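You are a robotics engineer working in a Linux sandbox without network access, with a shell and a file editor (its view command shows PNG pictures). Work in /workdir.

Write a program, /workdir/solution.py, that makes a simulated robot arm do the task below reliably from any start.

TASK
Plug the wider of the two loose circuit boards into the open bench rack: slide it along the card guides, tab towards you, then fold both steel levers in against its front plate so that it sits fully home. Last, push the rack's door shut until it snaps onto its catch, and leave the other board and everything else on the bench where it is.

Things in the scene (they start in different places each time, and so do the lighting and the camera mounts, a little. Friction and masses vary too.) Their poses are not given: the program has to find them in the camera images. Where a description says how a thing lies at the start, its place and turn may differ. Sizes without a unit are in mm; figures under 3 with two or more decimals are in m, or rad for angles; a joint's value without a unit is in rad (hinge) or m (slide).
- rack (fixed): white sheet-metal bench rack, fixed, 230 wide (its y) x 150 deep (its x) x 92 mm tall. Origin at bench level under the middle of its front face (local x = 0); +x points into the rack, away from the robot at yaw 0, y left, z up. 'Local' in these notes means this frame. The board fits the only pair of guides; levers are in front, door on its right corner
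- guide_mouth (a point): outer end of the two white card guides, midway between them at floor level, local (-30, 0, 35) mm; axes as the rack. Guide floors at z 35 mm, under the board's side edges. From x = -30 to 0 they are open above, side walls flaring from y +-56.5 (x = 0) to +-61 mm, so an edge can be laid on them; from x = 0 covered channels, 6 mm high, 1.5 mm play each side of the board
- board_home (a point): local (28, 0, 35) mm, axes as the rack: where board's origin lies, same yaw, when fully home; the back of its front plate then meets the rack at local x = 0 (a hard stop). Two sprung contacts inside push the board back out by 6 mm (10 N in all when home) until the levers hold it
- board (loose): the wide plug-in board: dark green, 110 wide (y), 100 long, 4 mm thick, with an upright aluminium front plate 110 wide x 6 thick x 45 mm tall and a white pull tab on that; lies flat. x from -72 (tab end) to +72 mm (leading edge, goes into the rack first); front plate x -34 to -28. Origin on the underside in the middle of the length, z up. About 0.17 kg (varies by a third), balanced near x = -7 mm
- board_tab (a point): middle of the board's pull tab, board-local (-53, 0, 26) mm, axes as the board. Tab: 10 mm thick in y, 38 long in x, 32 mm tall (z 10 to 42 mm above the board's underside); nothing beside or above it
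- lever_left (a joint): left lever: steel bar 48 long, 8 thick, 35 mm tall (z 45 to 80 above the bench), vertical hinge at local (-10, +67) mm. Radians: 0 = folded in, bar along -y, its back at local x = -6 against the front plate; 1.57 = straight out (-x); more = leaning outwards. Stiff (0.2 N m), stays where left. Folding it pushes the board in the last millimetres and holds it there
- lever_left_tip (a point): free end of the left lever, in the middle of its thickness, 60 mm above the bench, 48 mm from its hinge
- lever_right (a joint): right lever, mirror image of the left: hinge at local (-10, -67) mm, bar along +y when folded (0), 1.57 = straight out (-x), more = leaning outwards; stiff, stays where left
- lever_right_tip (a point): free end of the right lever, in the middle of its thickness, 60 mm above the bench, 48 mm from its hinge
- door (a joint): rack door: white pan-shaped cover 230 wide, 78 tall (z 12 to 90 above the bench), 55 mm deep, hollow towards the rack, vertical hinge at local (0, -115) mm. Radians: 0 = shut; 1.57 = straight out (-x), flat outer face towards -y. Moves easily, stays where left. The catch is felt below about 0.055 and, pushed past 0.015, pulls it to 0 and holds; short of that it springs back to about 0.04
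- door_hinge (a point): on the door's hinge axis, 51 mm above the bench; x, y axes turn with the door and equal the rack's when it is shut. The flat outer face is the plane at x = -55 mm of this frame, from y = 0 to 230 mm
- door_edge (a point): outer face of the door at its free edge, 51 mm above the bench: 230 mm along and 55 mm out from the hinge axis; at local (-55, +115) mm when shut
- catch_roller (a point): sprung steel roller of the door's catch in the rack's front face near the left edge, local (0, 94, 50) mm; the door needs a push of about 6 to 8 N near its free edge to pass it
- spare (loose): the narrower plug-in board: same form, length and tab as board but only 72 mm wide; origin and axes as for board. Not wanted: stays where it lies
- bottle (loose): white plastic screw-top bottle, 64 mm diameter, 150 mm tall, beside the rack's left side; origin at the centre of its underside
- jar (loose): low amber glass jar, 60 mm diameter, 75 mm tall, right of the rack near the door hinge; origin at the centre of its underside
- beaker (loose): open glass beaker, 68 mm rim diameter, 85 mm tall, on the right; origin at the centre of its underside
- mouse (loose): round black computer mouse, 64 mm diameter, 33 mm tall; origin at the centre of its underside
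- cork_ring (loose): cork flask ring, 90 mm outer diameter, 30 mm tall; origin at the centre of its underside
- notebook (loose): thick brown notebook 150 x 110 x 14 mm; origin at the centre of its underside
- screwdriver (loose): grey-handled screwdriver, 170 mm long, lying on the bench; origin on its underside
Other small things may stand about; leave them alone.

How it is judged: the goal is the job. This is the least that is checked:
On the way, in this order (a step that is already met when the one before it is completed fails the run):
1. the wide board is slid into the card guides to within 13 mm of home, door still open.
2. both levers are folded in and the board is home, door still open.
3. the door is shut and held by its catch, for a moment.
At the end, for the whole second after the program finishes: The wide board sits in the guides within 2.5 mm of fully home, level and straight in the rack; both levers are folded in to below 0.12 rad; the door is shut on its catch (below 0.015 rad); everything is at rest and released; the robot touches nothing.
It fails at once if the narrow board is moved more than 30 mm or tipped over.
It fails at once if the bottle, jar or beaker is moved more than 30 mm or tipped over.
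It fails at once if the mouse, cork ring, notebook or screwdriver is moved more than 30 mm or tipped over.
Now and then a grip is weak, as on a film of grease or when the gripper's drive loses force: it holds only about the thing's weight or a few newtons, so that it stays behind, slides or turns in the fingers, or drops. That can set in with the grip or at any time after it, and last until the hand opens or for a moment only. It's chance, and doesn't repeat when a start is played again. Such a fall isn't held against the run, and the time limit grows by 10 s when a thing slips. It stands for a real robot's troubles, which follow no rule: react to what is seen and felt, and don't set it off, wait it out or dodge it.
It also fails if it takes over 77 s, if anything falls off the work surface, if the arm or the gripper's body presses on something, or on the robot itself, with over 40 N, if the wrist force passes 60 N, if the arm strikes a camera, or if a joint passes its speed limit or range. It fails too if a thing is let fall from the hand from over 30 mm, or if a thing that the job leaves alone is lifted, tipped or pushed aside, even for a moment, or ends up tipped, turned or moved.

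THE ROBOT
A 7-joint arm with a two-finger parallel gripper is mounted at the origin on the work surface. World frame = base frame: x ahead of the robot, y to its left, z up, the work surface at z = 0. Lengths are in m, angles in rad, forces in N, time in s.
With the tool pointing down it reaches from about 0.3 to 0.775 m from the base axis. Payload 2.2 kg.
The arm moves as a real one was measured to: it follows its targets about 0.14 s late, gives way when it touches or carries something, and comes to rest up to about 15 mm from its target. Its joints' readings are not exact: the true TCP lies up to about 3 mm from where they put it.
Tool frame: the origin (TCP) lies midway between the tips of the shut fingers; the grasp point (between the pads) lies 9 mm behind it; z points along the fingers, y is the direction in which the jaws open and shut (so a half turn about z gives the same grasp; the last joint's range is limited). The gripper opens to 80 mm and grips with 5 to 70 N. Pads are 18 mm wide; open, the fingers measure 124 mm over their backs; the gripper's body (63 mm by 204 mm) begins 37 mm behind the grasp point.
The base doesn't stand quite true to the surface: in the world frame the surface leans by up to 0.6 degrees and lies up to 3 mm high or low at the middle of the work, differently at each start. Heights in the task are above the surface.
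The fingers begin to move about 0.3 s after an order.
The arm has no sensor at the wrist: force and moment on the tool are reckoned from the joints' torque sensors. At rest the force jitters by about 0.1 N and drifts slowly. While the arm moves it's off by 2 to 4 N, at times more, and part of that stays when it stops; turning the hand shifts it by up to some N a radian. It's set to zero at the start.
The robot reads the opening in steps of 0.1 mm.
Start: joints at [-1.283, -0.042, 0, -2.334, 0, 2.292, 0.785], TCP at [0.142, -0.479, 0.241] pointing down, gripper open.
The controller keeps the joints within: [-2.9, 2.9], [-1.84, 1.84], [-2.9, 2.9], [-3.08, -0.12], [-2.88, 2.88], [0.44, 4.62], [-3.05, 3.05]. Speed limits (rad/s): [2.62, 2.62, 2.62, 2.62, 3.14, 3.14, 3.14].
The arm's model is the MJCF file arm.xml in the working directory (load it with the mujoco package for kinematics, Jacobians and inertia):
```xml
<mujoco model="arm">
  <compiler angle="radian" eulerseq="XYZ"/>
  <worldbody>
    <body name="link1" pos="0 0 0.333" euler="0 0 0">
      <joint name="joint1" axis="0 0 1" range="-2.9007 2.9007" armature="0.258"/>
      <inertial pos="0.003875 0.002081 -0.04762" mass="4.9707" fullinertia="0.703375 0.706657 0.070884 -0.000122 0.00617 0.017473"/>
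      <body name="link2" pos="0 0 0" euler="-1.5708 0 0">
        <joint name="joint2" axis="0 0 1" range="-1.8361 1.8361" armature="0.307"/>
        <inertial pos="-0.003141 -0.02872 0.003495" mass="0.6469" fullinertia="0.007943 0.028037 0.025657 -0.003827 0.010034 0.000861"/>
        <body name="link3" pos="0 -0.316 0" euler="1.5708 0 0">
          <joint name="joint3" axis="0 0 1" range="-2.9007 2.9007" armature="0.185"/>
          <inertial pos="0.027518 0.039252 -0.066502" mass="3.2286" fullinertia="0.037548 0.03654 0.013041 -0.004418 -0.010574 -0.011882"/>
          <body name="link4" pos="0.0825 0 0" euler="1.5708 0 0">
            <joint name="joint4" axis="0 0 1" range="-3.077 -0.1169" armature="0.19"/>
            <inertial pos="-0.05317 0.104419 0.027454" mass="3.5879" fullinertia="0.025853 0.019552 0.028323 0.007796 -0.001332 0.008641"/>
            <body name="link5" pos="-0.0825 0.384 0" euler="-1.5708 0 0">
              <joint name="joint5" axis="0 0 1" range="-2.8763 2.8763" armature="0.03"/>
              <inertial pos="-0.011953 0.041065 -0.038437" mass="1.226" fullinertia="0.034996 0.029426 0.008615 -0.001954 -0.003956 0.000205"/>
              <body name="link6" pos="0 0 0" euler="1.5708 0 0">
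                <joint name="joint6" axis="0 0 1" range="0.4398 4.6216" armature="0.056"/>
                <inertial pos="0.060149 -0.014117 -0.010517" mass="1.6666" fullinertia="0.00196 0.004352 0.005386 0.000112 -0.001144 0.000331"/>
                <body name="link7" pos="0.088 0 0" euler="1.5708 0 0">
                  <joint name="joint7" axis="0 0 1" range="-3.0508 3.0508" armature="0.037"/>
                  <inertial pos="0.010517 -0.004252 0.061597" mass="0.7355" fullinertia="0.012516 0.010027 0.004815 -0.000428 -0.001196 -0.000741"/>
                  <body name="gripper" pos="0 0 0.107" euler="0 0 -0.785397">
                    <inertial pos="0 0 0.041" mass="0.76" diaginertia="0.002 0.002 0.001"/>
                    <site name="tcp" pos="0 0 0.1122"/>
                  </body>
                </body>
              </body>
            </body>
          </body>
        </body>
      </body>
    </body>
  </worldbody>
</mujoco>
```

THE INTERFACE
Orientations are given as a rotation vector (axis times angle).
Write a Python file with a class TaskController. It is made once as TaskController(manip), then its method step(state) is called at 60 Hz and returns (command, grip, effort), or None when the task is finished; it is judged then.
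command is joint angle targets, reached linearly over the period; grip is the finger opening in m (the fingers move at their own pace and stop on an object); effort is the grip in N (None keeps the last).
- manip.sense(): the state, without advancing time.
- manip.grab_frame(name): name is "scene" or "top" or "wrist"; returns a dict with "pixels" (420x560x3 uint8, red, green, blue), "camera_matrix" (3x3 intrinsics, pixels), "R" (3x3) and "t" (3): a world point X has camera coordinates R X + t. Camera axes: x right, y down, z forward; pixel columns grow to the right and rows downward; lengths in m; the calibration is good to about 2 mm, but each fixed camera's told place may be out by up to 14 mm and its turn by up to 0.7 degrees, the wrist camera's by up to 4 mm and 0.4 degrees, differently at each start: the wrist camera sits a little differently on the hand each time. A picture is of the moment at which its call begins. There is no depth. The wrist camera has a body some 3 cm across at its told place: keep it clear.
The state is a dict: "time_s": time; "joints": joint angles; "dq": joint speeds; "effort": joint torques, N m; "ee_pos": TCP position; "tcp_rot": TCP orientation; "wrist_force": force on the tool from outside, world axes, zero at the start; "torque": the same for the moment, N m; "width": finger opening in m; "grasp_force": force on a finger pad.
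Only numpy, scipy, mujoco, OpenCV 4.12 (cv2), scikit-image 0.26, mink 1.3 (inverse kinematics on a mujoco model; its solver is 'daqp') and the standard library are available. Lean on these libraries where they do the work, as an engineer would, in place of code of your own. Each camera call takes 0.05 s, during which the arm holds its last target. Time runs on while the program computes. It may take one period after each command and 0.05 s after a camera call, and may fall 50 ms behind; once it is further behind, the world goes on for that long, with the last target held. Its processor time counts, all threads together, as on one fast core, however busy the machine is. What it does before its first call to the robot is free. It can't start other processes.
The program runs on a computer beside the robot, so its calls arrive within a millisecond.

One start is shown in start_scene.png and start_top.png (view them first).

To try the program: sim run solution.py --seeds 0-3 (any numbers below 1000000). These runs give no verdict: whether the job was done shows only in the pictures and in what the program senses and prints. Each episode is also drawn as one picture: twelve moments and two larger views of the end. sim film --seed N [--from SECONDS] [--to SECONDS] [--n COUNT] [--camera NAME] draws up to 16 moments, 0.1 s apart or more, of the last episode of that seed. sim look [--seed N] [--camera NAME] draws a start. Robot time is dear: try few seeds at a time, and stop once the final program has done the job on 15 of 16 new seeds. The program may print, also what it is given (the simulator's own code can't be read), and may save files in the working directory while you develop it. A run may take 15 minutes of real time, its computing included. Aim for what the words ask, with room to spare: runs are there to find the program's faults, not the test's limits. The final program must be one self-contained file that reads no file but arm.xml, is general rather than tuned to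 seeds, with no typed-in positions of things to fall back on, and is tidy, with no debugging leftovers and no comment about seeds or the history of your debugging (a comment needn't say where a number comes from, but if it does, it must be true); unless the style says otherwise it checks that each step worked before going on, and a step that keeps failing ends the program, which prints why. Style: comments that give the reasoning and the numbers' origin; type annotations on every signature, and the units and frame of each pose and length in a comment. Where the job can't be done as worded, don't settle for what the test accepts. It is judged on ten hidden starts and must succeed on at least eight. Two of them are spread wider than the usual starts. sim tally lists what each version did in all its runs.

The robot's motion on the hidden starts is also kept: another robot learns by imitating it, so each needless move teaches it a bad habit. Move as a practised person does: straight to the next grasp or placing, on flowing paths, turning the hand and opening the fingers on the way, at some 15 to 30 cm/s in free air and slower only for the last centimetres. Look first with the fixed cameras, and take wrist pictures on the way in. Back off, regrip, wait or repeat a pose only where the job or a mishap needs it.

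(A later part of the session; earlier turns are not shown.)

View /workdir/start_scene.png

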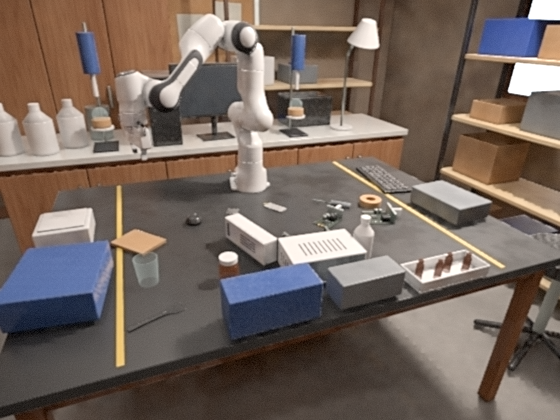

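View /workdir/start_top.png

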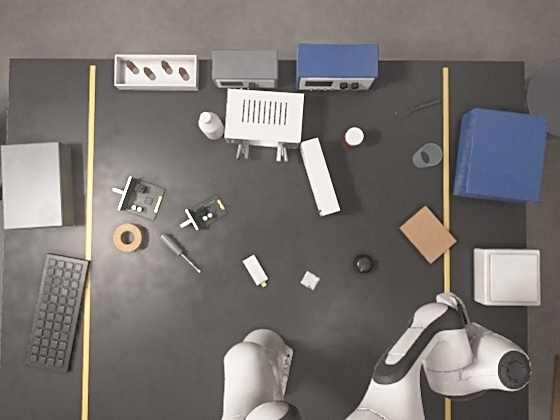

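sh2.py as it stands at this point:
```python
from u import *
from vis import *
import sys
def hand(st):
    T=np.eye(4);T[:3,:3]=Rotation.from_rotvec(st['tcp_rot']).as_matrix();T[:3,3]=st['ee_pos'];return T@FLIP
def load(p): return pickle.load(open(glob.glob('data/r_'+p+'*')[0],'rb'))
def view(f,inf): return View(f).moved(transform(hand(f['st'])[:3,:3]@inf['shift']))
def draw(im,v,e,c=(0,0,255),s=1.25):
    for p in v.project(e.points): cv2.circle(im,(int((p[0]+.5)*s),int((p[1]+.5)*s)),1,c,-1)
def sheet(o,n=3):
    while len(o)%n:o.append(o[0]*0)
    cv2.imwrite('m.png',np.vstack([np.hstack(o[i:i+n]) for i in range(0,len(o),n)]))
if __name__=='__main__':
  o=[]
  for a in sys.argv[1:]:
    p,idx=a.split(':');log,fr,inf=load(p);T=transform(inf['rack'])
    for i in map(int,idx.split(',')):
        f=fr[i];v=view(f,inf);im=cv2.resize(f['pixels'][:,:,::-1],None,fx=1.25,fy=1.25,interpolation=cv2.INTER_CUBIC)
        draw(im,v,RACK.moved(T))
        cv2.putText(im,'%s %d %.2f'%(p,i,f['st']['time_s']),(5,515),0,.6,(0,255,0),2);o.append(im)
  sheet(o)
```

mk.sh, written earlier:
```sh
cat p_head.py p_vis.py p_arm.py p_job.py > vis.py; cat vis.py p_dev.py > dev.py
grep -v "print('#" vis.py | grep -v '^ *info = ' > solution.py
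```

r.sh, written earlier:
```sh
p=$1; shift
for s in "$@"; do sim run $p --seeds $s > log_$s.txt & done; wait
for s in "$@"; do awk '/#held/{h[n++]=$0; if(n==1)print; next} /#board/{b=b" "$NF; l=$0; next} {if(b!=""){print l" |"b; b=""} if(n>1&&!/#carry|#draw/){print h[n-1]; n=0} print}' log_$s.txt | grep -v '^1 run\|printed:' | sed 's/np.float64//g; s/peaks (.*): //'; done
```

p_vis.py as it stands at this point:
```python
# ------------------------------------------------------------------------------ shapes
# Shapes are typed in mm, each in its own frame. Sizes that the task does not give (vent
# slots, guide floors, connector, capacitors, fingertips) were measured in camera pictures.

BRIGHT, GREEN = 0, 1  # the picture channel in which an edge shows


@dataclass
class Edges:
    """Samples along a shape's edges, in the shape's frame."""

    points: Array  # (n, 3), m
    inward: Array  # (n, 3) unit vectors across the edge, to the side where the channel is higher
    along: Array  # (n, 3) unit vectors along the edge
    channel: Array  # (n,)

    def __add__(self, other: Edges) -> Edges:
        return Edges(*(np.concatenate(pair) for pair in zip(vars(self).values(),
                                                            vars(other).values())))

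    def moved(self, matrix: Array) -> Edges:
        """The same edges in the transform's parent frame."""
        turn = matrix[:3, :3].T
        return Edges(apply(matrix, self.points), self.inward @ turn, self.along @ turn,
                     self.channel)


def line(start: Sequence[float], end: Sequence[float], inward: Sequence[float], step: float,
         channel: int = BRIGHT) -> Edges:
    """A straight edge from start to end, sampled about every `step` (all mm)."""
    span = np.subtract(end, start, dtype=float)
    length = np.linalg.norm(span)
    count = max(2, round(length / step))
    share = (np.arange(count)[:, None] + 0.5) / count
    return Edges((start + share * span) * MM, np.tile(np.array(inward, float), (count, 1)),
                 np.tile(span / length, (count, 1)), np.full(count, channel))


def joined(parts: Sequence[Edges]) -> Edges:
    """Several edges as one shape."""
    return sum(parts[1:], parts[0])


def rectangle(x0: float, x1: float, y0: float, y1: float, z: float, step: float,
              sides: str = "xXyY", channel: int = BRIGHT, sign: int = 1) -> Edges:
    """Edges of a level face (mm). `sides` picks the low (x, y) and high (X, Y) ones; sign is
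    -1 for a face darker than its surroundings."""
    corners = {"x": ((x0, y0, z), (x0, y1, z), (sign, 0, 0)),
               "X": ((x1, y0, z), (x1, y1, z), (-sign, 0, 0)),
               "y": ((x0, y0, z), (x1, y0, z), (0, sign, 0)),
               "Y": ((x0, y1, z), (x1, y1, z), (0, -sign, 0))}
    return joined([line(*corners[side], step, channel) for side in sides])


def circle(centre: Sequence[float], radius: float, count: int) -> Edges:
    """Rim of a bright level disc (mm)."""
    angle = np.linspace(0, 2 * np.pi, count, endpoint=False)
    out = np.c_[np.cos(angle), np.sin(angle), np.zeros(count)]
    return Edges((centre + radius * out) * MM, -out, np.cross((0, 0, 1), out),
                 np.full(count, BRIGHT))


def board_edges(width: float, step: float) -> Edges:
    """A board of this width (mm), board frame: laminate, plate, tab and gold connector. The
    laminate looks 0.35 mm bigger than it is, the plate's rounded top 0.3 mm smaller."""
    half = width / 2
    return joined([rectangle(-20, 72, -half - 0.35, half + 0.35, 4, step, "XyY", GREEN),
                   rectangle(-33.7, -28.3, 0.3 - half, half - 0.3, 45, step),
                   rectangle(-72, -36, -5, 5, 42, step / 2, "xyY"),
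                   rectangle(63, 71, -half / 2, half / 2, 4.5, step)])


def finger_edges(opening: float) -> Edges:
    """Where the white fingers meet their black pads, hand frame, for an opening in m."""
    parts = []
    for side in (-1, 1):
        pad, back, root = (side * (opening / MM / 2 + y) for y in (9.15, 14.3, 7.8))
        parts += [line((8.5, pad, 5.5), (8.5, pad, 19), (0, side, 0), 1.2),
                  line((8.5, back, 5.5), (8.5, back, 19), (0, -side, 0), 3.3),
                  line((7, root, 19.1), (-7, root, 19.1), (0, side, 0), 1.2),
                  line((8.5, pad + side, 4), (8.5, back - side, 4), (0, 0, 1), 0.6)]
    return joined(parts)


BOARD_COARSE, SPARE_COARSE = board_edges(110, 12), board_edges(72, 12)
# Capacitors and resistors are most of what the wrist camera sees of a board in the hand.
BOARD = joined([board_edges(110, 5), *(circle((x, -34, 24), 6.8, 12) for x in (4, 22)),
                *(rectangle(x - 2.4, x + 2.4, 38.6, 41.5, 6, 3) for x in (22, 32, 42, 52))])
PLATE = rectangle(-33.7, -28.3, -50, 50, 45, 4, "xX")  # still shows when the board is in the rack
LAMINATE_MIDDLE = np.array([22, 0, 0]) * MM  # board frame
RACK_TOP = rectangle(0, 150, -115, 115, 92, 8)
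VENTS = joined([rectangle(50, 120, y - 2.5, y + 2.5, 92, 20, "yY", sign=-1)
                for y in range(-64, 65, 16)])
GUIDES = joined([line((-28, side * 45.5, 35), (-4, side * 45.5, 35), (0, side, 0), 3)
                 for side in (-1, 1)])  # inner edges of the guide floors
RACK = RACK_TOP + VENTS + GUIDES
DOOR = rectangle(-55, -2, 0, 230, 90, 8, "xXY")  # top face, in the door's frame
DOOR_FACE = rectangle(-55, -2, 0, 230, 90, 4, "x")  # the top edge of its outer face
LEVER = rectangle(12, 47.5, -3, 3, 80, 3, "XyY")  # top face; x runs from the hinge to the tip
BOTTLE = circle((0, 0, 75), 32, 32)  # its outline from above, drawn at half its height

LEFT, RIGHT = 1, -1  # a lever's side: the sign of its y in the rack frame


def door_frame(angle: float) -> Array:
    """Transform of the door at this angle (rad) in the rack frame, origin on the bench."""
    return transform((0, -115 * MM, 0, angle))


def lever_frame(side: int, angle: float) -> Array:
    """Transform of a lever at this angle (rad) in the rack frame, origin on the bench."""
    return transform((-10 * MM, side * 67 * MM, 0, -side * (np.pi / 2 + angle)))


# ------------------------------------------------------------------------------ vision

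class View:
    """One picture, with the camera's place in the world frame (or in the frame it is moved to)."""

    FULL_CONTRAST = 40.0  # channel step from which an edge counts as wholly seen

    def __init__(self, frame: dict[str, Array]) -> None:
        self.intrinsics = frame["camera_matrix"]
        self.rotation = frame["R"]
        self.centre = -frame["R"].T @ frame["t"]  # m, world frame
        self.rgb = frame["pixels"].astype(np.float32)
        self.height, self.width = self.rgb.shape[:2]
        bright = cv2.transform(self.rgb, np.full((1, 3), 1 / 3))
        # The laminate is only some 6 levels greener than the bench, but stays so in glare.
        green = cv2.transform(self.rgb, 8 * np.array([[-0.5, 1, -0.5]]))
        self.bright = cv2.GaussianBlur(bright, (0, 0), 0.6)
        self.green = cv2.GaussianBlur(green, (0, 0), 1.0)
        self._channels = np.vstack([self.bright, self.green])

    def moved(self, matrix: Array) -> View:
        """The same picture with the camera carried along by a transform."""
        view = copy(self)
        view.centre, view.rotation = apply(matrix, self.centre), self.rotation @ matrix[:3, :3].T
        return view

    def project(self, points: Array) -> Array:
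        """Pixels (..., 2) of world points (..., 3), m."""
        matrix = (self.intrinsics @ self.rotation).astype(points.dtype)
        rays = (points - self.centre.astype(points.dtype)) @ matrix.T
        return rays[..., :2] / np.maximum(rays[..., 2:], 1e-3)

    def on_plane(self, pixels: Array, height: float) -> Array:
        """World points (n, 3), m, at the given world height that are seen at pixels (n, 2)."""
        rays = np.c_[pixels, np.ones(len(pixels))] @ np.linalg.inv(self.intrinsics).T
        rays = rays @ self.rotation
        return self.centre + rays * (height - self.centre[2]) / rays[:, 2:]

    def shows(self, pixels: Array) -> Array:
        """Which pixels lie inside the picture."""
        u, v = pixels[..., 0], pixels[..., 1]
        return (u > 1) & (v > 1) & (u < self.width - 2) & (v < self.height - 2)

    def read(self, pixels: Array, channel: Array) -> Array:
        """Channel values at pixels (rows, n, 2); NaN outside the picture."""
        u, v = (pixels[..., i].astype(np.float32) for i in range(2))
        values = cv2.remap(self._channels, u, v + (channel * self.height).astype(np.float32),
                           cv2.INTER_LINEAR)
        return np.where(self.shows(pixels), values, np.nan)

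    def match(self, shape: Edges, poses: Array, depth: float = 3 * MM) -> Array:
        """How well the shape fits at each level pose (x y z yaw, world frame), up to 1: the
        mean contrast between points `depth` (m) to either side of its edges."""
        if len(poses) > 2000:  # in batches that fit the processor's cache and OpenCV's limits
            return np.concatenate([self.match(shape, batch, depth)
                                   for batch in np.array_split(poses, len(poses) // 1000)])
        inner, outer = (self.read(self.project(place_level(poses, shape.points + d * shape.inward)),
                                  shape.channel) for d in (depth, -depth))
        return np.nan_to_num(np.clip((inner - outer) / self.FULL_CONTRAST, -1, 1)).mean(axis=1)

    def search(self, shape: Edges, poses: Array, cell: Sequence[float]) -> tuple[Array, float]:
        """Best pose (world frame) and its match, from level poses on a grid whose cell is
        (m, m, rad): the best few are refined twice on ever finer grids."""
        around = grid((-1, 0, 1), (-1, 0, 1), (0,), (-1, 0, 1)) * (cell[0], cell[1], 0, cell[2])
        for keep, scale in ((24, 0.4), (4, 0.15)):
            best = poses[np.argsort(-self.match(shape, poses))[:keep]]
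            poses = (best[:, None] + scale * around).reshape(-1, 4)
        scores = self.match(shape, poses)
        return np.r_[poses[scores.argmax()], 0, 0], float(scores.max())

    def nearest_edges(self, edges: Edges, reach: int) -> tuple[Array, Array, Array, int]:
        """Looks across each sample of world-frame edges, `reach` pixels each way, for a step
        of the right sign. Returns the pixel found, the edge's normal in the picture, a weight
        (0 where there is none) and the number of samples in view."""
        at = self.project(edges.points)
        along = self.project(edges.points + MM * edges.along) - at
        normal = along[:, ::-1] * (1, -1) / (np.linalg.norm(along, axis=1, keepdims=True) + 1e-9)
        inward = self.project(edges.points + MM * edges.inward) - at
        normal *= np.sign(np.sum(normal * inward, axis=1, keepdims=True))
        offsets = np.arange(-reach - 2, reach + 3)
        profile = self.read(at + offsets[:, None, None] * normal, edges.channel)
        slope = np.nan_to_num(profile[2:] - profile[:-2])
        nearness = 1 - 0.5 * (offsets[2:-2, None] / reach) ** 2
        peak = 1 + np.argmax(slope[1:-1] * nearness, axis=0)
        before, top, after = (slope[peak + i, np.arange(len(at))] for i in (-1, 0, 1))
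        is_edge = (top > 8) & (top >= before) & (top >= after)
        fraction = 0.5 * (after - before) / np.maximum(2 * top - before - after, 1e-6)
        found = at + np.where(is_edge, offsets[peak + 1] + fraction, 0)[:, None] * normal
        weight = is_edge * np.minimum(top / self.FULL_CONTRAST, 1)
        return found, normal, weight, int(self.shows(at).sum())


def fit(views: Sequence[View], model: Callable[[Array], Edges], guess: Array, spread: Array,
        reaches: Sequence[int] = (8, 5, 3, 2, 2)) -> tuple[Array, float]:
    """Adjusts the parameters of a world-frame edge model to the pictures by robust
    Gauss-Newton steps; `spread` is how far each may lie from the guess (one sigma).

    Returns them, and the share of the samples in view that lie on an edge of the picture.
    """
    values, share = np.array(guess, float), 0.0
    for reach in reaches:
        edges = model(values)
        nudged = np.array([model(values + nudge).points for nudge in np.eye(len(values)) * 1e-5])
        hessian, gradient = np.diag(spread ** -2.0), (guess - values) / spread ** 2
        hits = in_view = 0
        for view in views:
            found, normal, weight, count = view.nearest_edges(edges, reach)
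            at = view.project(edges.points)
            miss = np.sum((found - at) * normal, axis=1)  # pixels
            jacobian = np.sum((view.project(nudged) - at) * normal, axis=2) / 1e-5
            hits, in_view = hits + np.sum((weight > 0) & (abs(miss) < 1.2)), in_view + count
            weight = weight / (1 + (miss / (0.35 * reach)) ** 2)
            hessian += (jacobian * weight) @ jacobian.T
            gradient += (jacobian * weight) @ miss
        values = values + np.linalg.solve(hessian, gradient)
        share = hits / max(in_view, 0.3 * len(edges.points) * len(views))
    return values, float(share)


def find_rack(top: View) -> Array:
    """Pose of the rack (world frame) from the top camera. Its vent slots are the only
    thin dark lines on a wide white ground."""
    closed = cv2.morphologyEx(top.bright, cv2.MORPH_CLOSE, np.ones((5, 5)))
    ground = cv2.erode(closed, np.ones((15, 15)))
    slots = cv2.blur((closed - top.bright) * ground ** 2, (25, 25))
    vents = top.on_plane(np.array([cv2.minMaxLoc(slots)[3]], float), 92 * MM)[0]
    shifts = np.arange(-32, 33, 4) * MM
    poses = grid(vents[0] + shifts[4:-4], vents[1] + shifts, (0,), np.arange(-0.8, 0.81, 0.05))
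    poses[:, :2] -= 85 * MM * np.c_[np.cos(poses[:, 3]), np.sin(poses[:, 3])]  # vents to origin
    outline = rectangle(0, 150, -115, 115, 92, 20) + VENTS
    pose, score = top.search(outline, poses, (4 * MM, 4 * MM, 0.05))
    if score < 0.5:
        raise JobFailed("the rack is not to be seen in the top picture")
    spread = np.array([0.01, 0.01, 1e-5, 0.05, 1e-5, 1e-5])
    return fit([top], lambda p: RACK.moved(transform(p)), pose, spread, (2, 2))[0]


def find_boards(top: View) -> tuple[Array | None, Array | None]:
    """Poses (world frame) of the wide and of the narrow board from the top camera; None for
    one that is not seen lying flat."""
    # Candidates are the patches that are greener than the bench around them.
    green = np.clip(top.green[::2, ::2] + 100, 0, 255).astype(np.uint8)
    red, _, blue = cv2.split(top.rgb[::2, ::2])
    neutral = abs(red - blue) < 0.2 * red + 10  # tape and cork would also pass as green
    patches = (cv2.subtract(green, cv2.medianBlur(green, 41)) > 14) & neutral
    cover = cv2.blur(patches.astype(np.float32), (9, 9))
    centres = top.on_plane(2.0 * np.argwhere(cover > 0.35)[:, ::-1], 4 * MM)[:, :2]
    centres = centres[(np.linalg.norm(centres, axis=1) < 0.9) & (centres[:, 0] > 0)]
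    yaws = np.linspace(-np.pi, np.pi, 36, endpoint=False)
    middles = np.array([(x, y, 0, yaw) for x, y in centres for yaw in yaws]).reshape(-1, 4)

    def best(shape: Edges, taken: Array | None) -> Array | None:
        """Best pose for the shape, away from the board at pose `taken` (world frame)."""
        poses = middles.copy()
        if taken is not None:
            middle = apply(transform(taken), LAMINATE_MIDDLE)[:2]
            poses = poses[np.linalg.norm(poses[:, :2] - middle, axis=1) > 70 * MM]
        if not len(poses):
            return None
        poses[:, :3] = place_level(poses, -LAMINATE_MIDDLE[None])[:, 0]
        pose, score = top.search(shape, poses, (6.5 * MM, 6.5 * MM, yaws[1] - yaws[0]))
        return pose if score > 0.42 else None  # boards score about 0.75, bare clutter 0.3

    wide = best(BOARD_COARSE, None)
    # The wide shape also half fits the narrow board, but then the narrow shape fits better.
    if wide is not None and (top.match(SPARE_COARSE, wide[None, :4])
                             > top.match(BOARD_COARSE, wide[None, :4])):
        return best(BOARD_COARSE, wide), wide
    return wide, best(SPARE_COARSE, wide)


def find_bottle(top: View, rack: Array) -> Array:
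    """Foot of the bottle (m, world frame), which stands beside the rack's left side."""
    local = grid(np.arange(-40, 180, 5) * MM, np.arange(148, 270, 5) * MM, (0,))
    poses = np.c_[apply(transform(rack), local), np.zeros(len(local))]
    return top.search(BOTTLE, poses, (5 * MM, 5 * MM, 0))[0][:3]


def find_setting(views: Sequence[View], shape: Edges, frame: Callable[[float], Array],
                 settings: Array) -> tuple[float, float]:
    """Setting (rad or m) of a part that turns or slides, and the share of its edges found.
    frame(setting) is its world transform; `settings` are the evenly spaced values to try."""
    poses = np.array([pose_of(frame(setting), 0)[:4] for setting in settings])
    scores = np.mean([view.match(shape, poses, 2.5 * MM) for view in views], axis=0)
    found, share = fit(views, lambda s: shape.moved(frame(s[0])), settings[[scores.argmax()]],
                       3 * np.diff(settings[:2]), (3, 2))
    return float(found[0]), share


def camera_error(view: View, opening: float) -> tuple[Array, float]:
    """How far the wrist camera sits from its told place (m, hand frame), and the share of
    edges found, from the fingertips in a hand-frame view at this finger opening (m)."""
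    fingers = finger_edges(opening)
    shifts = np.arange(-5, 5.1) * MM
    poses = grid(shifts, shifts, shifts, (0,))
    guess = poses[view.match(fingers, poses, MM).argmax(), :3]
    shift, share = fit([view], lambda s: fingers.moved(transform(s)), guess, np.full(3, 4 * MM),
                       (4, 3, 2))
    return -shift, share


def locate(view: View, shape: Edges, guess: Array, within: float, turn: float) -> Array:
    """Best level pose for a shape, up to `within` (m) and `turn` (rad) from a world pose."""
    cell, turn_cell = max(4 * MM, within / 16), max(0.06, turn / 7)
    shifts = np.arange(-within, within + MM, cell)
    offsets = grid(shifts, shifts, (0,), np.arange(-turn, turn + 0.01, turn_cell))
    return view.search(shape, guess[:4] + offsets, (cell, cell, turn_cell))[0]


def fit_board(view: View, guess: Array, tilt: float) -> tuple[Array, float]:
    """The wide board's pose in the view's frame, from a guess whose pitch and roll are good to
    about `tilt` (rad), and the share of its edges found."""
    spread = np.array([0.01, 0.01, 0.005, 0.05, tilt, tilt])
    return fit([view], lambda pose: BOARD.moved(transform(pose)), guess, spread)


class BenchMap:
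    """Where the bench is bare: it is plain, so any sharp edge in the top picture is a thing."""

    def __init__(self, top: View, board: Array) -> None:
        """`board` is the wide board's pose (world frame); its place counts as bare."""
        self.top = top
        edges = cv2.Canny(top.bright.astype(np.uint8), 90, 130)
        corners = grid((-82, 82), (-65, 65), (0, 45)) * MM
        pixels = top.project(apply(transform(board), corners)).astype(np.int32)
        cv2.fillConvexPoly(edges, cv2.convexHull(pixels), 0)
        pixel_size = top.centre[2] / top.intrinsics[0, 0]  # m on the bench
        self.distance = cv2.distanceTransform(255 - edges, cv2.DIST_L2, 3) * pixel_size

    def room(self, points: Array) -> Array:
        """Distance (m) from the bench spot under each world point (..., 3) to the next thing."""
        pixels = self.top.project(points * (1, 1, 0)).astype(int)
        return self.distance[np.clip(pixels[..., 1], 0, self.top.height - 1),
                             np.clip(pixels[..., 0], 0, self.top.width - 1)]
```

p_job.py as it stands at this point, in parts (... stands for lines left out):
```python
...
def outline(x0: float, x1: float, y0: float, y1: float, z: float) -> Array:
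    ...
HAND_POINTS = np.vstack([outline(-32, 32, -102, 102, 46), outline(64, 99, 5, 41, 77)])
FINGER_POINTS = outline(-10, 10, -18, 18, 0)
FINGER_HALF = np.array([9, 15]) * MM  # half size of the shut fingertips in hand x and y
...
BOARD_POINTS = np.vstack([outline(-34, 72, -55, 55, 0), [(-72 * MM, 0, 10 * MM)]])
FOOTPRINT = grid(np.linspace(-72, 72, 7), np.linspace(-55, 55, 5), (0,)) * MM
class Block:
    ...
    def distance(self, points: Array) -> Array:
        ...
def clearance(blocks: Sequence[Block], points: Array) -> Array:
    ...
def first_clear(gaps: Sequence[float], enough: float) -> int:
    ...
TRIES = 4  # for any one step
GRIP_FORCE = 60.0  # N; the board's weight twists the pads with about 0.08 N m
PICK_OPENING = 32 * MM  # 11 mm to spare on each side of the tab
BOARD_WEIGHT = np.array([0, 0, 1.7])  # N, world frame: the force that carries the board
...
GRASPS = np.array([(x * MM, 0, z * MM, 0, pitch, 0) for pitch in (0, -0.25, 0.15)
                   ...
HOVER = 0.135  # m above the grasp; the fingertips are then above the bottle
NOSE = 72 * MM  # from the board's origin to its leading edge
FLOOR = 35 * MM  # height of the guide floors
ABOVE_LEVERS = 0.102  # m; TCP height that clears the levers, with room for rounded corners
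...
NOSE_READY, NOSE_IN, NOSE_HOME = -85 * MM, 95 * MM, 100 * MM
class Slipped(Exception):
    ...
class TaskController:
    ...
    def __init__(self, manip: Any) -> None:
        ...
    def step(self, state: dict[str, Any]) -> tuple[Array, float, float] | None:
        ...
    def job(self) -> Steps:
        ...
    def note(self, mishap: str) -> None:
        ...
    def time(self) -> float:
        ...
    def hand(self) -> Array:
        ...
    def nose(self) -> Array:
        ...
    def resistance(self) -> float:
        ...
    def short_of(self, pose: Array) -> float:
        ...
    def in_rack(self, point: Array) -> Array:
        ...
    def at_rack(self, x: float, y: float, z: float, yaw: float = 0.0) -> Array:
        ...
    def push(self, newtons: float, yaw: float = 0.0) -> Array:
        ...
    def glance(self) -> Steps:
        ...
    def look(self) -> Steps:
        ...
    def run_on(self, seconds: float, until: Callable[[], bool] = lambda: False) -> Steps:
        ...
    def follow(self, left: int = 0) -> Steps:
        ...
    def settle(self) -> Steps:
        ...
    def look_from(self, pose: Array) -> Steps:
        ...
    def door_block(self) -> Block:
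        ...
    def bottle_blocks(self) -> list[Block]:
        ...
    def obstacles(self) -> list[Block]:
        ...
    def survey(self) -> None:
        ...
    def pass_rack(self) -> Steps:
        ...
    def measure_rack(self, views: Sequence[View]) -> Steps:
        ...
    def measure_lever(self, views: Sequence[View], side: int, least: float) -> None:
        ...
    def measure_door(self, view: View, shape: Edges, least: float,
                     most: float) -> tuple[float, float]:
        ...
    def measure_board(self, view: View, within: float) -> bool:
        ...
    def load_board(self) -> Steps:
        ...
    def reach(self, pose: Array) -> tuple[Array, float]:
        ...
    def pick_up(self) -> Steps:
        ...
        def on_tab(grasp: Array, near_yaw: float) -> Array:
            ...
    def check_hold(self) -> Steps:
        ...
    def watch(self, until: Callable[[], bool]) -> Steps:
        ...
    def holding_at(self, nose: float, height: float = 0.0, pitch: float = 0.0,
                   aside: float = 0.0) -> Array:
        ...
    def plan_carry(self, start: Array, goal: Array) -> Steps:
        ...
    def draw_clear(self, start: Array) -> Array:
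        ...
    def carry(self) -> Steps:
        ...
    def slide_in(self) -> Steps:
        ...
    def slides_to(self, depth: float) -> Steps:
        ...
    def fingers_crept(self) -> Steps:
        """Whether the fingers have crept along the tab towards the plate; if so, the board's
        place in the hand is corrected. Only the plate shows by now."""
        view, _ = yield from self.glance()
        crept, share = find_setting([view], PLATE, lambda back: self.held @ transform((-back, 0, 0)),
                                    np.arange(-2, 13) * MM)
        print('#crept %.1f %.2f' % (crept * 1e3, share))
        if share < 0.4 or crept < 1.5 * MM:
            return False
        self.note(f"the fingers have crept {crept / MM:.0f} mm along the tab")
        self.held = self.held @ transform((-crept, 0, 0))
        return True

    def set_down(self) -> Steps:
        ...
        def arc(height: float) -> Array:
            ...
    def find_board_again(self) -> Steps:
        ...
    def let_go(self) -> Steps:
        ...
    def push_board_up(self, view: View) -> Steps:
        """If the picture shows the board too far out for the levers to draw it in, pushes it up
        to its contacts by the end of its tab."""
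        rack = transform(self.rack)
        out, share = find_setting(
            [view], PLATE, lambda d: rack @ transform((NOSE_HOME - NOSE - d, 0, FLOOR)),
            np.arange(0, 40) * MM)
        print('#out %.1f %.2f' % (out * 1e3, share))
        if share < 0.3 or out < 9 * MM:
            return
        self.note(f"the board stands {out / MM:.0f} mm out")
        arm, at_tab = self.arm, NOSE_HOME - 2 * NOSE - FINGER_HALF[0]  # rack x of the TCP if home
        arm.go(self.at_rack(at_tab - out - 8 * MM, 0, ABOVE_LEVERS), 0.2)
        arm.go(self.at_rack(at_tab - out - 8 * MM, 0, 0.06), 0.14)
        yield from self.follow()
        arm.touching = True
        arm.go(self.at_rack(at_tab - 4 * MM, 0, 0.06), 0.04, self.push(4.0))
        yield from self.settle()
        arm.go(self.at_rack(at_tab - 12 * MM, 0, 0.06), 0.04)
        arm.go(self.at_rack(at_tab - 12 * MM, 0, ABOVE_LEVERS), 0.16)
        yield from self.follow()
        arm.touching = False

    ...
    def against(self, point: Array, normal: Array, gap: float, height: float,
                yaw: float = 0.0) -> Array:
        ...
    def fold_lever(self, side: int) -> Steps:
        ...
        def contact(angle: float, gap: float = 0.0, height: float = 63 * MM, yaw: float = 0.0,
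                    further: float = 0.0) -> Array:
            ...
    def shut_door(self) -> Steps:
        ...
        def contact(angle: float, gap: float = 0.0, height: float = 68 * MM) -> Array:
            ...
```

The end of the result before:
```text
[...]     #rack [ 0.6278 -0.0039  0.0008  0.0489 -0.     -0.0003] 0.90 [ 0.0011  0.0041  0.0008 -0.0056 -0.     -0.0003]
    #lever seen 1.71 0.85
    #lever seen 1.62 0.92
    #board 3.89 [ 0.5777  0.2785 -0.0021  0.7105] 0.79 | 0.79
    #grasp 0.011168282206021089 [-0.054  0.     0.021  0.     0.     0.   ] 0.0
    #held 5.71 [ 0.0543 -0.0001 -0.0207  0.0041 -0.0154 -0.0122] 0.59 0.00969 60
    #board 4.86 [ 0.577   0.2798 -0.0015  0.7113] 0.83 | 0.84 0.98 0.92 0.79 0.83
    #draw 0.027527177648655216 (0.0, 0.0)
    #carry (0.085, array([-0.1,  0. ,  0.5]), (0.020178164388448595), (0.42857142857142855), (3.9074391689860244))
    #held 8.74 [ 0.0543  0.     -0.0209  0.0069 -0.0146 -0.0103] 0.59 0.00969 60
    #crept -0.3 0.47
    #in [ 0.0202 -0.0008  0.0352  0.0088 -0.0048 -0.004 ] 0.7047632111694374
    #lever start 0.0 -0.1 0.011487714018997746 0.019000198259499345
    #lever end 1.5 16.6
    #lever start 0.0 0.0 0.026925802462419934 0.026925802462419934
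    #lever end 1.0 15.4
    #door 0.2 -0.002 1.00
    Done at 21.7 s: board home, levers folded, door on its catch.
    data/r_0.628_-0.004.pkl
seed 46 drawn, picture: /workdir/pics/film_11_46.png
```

```bash
cd /workdir; python - <<'E'
from sh2 import *
o=[]
for p in ('0.570_0.009','0.569_-0.071','0.570_-0.065','0.628_-0.004'):
    log,fr,inf=load(p)
    for i in (-3,-2):
        f=fr[i];v=view(f,inf);im=cv2.resize(f['pixels'][:,:,::-1],None,fx=1.25,fy=1.25,interpolation=cv2.INTER_CUBIC)
        draw(im,v,(BOARD if i==-3 else PLATE).moved(hand(f['st'])@inf['held']));o.append(im)
    f=fr[4];v=view(f,inf);im=cv2.resize(f['pixels'][:,:,::-1],None,fx=1.25,fy=1.25,interpolation=cv2.INTER_CUBIC);draw(im,v,RACK.moved(transform(inf['rack'])));o.append(im)
sheet(o)
E
```

View /workdir/m.png

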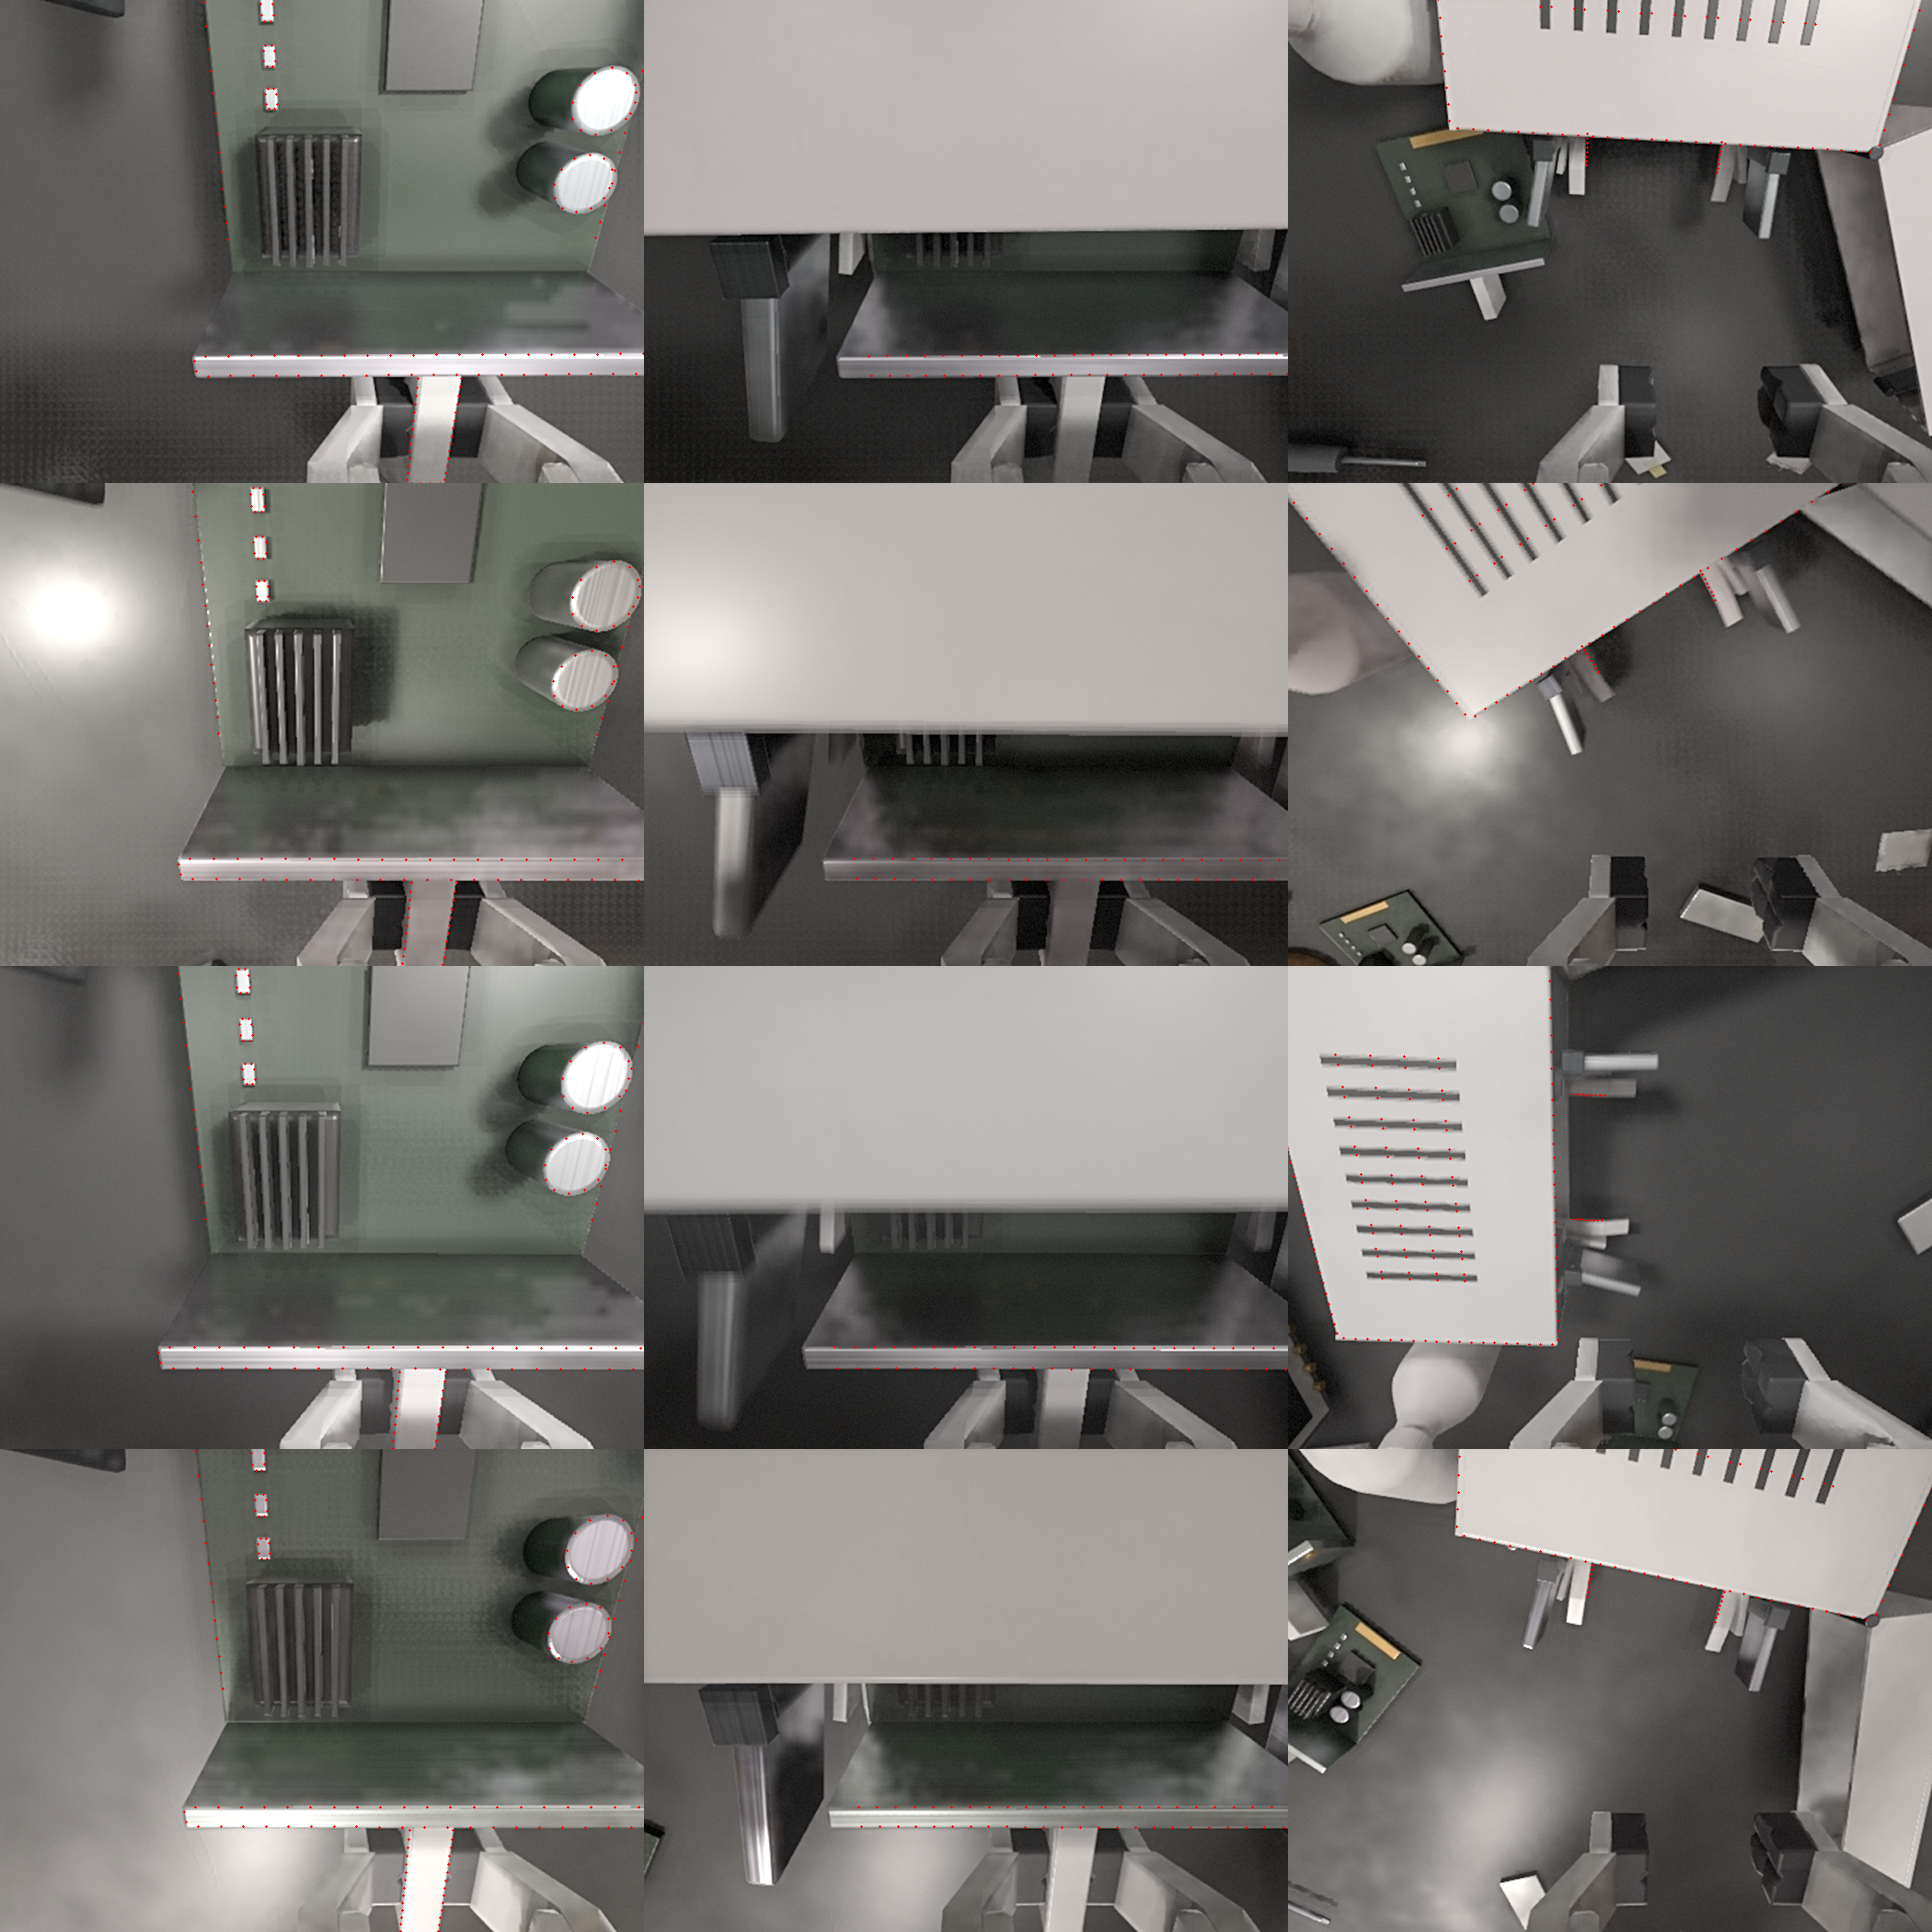

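```bash
cd /workdir; python - <<'E'
def rep(s,a,b):
    assert s.count(a)==1,(s.count(a),a);return s.replace(a,b)
def between(s,a,b,new):
    i=s.index(a);j=s.index(b,i);return s[:i]+new+s[j:]
s=open('p_vis.py').read()
s=between(s,'def find_setting','def camera_error','''def find_setting(views: Sequence[View], shape: Edges, frame: Callable[[float], Array],
                 settings: Array, depth: float = 2.5 * MM) -> tuple[float, float]:
    """Setting (rad or m) of a part that turns or slides, and the share of its edges found.
    frame(setting) is its transform in the views' frame, `settings` are the evenly spaced
    values to try, and `depth` (m) is about how far an edge moves from one to the next."""
    scores = [sum(view.match(shape.moved(frame(setting)), np.zeros((1, 4)), depth)[0]
                  for view in views) for setting in settings]
    found, share = fit(views, lambda s: shape.moved(frame(s[0])), settings[[np.argmax(scores)]],
                       3 * np.diff(settings[:2]), (5, 3, 2))
    return float(found[0]), share


''')
open('p_vis.py','w').write(s)
s=open('p_job.py').read()
s=rep(s,"np.arange(-2, 13) * MM)","np.arange(-2, 13) * MM, MM)")
s=rep(s,"np.arange(0, 40) * MM)","np.arange(0, 40) * MM, MM)")
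s=rep(s,"share < 0.4 or crept","share < 0.3 or crept")
open('p_job.py','w').write(s)
E
sh mk.sh
cat > mkf.sh <<'E'
# name trigger-expression mode duration
cat dev.py > f_$1.py; cat >> f_$1.py <<F
_D = TaskController
class TaskController(_D):
    t0 = None; over = False; tg = None
    def step(s, st):
        st = dict(st)
        if s.t0 is not None and not s.over and st['grasp_force'] > 2: st['grasp_force'] = 60.
        r = super().step(st)
        if r is None: return r
        if s.tg is None and st['grasp_force'] > 30: s.tg = s.time
        if s.t0 is None and s.tg is not None and ($2): s.t0 = s.time; print('FAULT', s.time)
        if s.t0 is not None and not s.over:
            if r[1] > 0.01 or s.time > s.t0 + $4: s.over = True
            else: return (r[0], r[1], 5.0) if '$3' == 'weak' else (r[0], 0.02, r[2])
        return r
F
E
sh mkf.sh a "True" weak 99; sh mkf.sh b "s.time>s.tg+1.3" weak 99; sh mkf.sh c "s.time>s.tg+1.3" weak 0.25; sh mkf.sh d "s.time>s.tg+1.2" drop 0.15
sh r.sh f_a.py 11 & sh r.sh f_b.py 17 > o_b & sh r.sh f_c.py 19 > o_c & sh r.sh f_d.py 26 > o_d; wait; cat o_b o_c o_d
```

```text
seed 11: ran (27.24 s, 0.24 s of it while the program computed)
  {'wrist_N': 23.37, 'joint_speed': 0.22}
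    #cam [([3.1, 2.4, 0.1], 0.8), ([3.1, 2.4, 0.1], 0.88), ([3.2, 2.5, 0.2], 0.8), ([3.2, 2.5, 0.1], 0.72)]
    #rack [ 0.6397 -0.0987 -0.0007 -0.1876 -0.0004  0.0004] 0.80 [ 0.0139 -0.003  -0.0007 -0.0061 -0.0004  0.0004]
    #lever seen 1.66 0.52
    #lever seen 1.68 0.75
    #board 3.91 [ 0.5526  0.1978 -0.0034 -0.04  ] 0.43 | 0.43
    #grasp 0.02507569154849236 [-0.054  0.     0.021  0.     0.     0.   ] 0.0
    #board 4.88 [ 0.5527  0.1983 -0.0036 -0.0343] 0.65 | 0.45 0.48 0.86 0.77 0.65
    FAULT 5.7083
    #held 5.72 [ 0.0544 -0.0002 -0.0203  0.0035 -0.0048 -0.0108] 0.66 0.009996 60
    #draw 0.03326994553353265 (0.0, 0.0)
    #carry (0.065, array([0., 0., 0.]), (0.027657459112502402), (0.0), (2.5994344131799014))
    #held 6.21 [ 0.0524 -0.002  -0.0247 -0.0015  0.0406 -0.0408] 0.17 0.009996 60
    At 6.2 s: the board has moved in the fingers.
    #again [ 0.5535  0.1962 -0.0035 -0.0327 -0.0047 -0.0088] 0.8938547486033519
    #board 8.89 [ 0.5535  0.1961 -0.0038 -0.0323] 0.91 | 0.91
    #grasp 0.0248009613925932 [-0.054  0.     0.021  0.     0.     0.   ] 0.0
    #held 10.14 [ 0.055   0.0001 -0.0207  0.0038 -0.0041 -0.0022] 0.65 0.00969 60
    #board 9.28 [ 0.5534  0.1964 -0.0037 -0.0335] 0.75 | 0.92 0.75
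    #draw 0.03472163947252267 (0.0, 0.0)
    #carry (0.065, array([0., 0., 0.]), (0.026977245885494733), (0.0), (2.5919071106116176))
    #held 12.84 [ 0.0551 -0.0001 -0.0209  0.0058 -0.0072 -0.0082] 0.65 0.00969 60
    #crept 0.1 0.77
    #in [ 0.0206  0.0003  0.0346 -0.0069 -0.0038 -0.0004] -0.6023974223506176
    #lever start 0.0 -0.1 0.008465530767392223 0.017901823019166655
    #lever end 0.3 14.0
    #lever start 0.0 0.0 0.021016691892213668 0.021016691892213668
    #lever end -0.1 12.4
    #door -0.9 -0.005 1.00
    Done at 25.9 s: board home, levers folded, door on its catch.
    data/r_0.640_-0.099.pkl
seed 11 drawn, picture: /workdir/pics/film_15_11.png
seed 17: ran (30.36 s, 0.36 s of it while the program computed)
  {'wrist_N': 23.96, 'joint_speed': 0.33}
    #cam [([-2.7, 0.5, -3.4], 0.58), ([-2.7, 0.6, -3.3], 0.59), ([-2.4, 0.6, -3.3], 0.47), ([-2.3, 0.9, -2.9], 0.56)]
    #rack [ 0.5468 -0.1612  0.0012 -0.0586  0.0007 -0.0004] 0.91 [ 0.0131 -0.0152  0.0012 -0.0013  0.0007 -0.0004]
    #lever seen 1.62 0.96
    #lever seen 1.80 0.77
    #board 4.09 [ 0.4538  0.2549  0.0026 -0.4932] 0.77 | 0.77
    #grasp 0.034723181118764525 [-0.054  0.     0.021  0.     0.     0.   ] 0.0
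    #held 5.86 [ 0.0543 -0.0002 -0.0214  0.0013 -0.0016 -0.0025] 0.63 0.00969 60
    #board 5.06 [ 0.453   0.2566  0.0039 -0.4918] 0.83 | 0.85 0.91 0.97 0.86 0.83
    #draw 0.015784446519988827 (0.0, 0.0)
    #carry (0.065, array([0. , 0.1, 0. ]), (0.029061285725414165), (0.14285714285714285), (3.7370230784138063))
    #held 7.14 [ 0.054  -0.     -0.0222 -0.0012  0.002   0.0069] 0.66 0.00969 60
    FAULT 7.1917
    #held 7.34 [ 0.0538 -0.0012 -0.0254 -0.008   0.0293 -0.0073] 0.34 0.009996 60
    At 7.3 s: the board has moved in the fingers.
    #site [ 0.3579  0.0985  0.0249 -0.2941 -0.      0.    ] [ 0.3179  0.0785  0.0249 -0.2941] 34
    #again [ 0.4114  0.0805  0.0012 -0.3    -0.0031 -0.0032] 0.8780487804878049
    #board 11.99 [ 0.4114  0.0805  0.0012 -0.3   ] 0.90 | 0.90
    #grasp 0.1530018499985 [-0.054  0.     0.021  0.     0.     0.   ] 0.0
    #board 12.34 [ 0.4112  0.0807  0.0023 -0.3   ] 0.81 | 0.88 0.81
    #draw 0.06148842241129886 (0.0, 0.0)
    #carry (0.065, array([0., 0., 0.]), (0.0290612910493628), (0.0), (2.476237210155312))
    #held 15.79 [ 0.0546 -0.0002 -0.0225 -0.0006  0.0021 -0.0036] 0.63 0.00969 60
    #crept 0.1 0.48
    #in [ 0.0202  0.0003  0.0339  0.0077 -0.001  -0.0055] 3.2217063714500456
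    #lever start 0.0 0.0 0.02899227966581325 0.02899227966581325
    #lever end 0.1 14.9
    #lever start 0.0 0.0 0.01696761447600381 0.01696761447600381
    #lever end -0.8 14.2
    #door -1.0 -0.004 0.83
    Done at 29.0 s: board home, levers folded, door on its catch.
    data/r_0.547_-0.161.pkl
seed 17 drawn, picture: /workdir/pics/film_14_17.png
seed 19: ran (26.29 s, 0.29 s of it while the program computed)
  {'wrist_N': 23.26, 'joint_speed': 0.36}
    #cam [([1.3, -0.4, -0.8], 0.95), ([1.3, -0.4, -0.9], 0.89), ([1.2, -0.4, -0.8], 0.92), ([1.2, -0.4, -0.8], 0.88)]
    #rack [ 0.6338 -0.0728  0.0024 -0.1783 -0.0007 -0.0037] 0.58 [-0.0092 -0.0172  0.0024 -0.0069 -0.0007 -0.0037]
    #lever seen 1.68 0.56
    #lever seen 1.75 0.42
    #board 4.17 [ 0.4992  0.2009  0.0003 -0.6504] 0.49 | 0.49
    #grasp 0.027501136885713658 [-0.054  0.     0.021  0.     0.     0.   ] 0.0
    #held 6.01 [ 0.0538 -0.     -0.0202 -0.004  -0.0085  0.0039] 0.59 0.00969 60
    #board 5.16 [ 0.498   0.2008  0.0011 -0.6495] 0.70 | 0.49 0.45 0.89 0.82 0.70
    #draw 0.07493723388105764 (0.0, 0.0)
    #carry (0.065, array([0., 0., 0.]), (0.030521745043404137), (0.0), (2.6098108224261725))
    #held 6.49 [ 0.0534 -0.0004 -0.0208  0.0017  0.0082 -0.0017] 0.07 0.003468 0
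    At 6.5 s: the board has left the fingers.
    FAULT 7.3083
    #again [ 0.4992  0.2027  0.0014 -0.6581 -0.0086  0.0081] 0.9226190476190477
    #board 7.69 [ 0.4993  0.2027  0.0014 -0.6581] 0.92 | 0.92
    #grasp 0.027329148559141408 [-0.054  0.     0.021  0.     0.     0.   ] 0.0
    #held 8.93 [ 0.0534 -0.0002 -0.0203 -0.004  -0.0032 -0.0044] 0.65 0.00969 60
    #board 8.06 [ 0.499   0.2027  0.0005 -0.6576] 0.71 | 0.93 0.71
    #draw 0.0727131445738611 (0.0, 0.0)
    #carry (0.065, array([0., 0., 0.]), (0.030521743881296387), (0.0), (2.6232928924082706))
    #held 11.64 [ 0.0532 -0.     -0.0204 -0.0047  0.0051 -0.002 ] 0.63 0.00969 60
    #crept 0.2 0.77
    #in [ 0.0204  0.0003  0.034  -0.0072 -0.0029 -0.0005] 1.9459231776587087
    #lever start 0.0 0.0 0.01818686646253333 0.01818686646253333
    #lever end 1.9 17.9
    #lever start 0.0 0.0 0.029099199449113433 0.029099199449113433
    #lever end 1.2 16.0
    #door 0.8 0.002 1.00
    Done at 24.9 s: board home, levers folded, door on its catch.
    data/r_0.634_-0.073.pkl
seed 19 drawn, picture: /workdir/pics/film_16_19.png
seed 26: ran (31.52 s, 0.33 s of it while the program computed)
  {'wrist_N': 23.27, 'joint_speed': 0.5}
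    #cam [([3.0, 1.0, -1.9], 0.8), ([3.1, 0.9, -2.0], 0.89), ([3.1, 0.9, -2.0], 0.89), ([3.2, 1.0, -2.0], 0.91)]
    #rack [ 0.6369 -0.008  -0.0009  0.075  -0.0008  0.0008] 0.57 [ 0.0174 -0.0049 -0.0009  0.     -0.0008  0.0008]
    #lever seen 1.58 0.56
    #lever seen 1.78 0.21
    #board 4.08 [ 0.5005  0.2037 -0.0014 -0.753 ] 0.40 | 0.40
    #grasp 0.045998045066719805 [-0.054  0.     0.021  0.     0.     0.   ] 0.0
    #held 5.89 [ 0.0535  0.0001 -0.0199 -0.0061  0.0087  0.0066] 0.71 0.00969 60
    #board 5.04 [ 0.4999  0.2031 -0.0041 -0.7456] 0.63 | 0.52 0.46 0.92 0.69 0.63
    #draw 0.08149300513402141 (0.0, 0.0)
    #carry (0.065, array([0., 0., 0.]), (0.020889583162449075), (0.0), (2.59514879284204))
    #held 6.97 [ 0.0535  0.0001 -0.0199 -0.0032  0.0073  0.0038] 0.77 0.00969 60
    FAULT 7.0917
    #held 7.17 [ 0.0537 -0.     -0.0198 -0.0001  0.0025 -0.001 ] 0.73 0.00969 60
    #held 7.58 [ 0.0521 -0.0024 -0.022  -0.0151  0.0003 -0.0065] 0.10 0.01887 0
    At 7.6 s: the board has moved in the fingers.
    #site [ 0.3657 -0.0353  0.0169  0.0319  0.      0.    ] [ 0.3857 -0.0153  0.0169  0.0319] 43
    #again [ 0.4642 -0.0057 -0.0023 -0.0725  0.0142  0.0521] 0.23809523809523808
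    #again [ 0.4662  0.0245 -0.0029 -0.0601  0.0096 -0.001 ] 0.9382716049382716
    #board 10.38 [ 0.4662  0.0245 -0.003  -0.061 ] 0.91 | 0.91
    #grasp 0.06027616202143643 [-0.054  0.     0.021  0.     0.     0.   ] 0.0
    #held 12.16 [ 0.0548 -0.0003 -0.0192  0.0027 -0.018  -0.0123] 0.61 0.00969 60
    #board 11.32 [ 0.466   0.0248 -0.0037 -0.0611] 0.68 | 0.69 0.46 0.82 0.68 0.68
    #draw 0.032257542836634664 (0.0, 0.0)
    #carry (0.065, array([0., 0., 0.]), (0.028460852110383086), (0.0), (1.3923425572919346))
    #held 12.64 [ 0.0551 -0.     -0.0205  0.0348 -0.0154  0.0009] 0.07 0.003672 0
    At 12.6 s: the board has left the fingers.
    #again [ 0.4662  0.0242 -0.0031 -0.0684 -0.001  -0.0025] 0.9065934065934066
    #board 13.86 [ 0.4663  0.0242 -0.003  -0.0687] 0.91 | 0.91
    #grasp 0.06095101249630305 [-0.054  0.     0.021  0.     0.     0.   ] 0.0
    #held 15.09 [ 0.0548 -0.0002 -0.0197 -0.0018 -0.0005 -0.0046] 0.69 0.00969 60
    #board 14.24 [ 0.4663  0.0243 -0.0039 -0.068 ] 0.71 | 0.91 0.71
    #draw 0.031516288668560745 (0.0, 0.0)
    #carry (0.065, array([0., 0., 0.]), (0.028460850461840125), (0.0), (1.393310670301813))
    #held 16.84 [ 0.0549 -0.0003 -0.0197  0.0019 -0.0045 -0.0113] 0.67 0.00969 60
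    #crept 0.2 0.64
    #in [ 0.0206  0.0001  0.0342  0.0031 -0.0031  0.0017] 0.047063756636749575
    #lever start 0.0 0.0 0.0178656451666254 0.0178656451666254
    #lever end 0.3 15.3
    #lever start 0.03 0.0 0.008557982504607597 0.01275634750540977
    #lever end -0.7 12.9
    #door -0.6 -0.007 0.89
    Done at 30.2 s: board home, levers folded, door on its catch.
    data/r_0.637_-0.008.pkl
seed 26 drawn, picture: /workdir/pics/film_17_26.png
```

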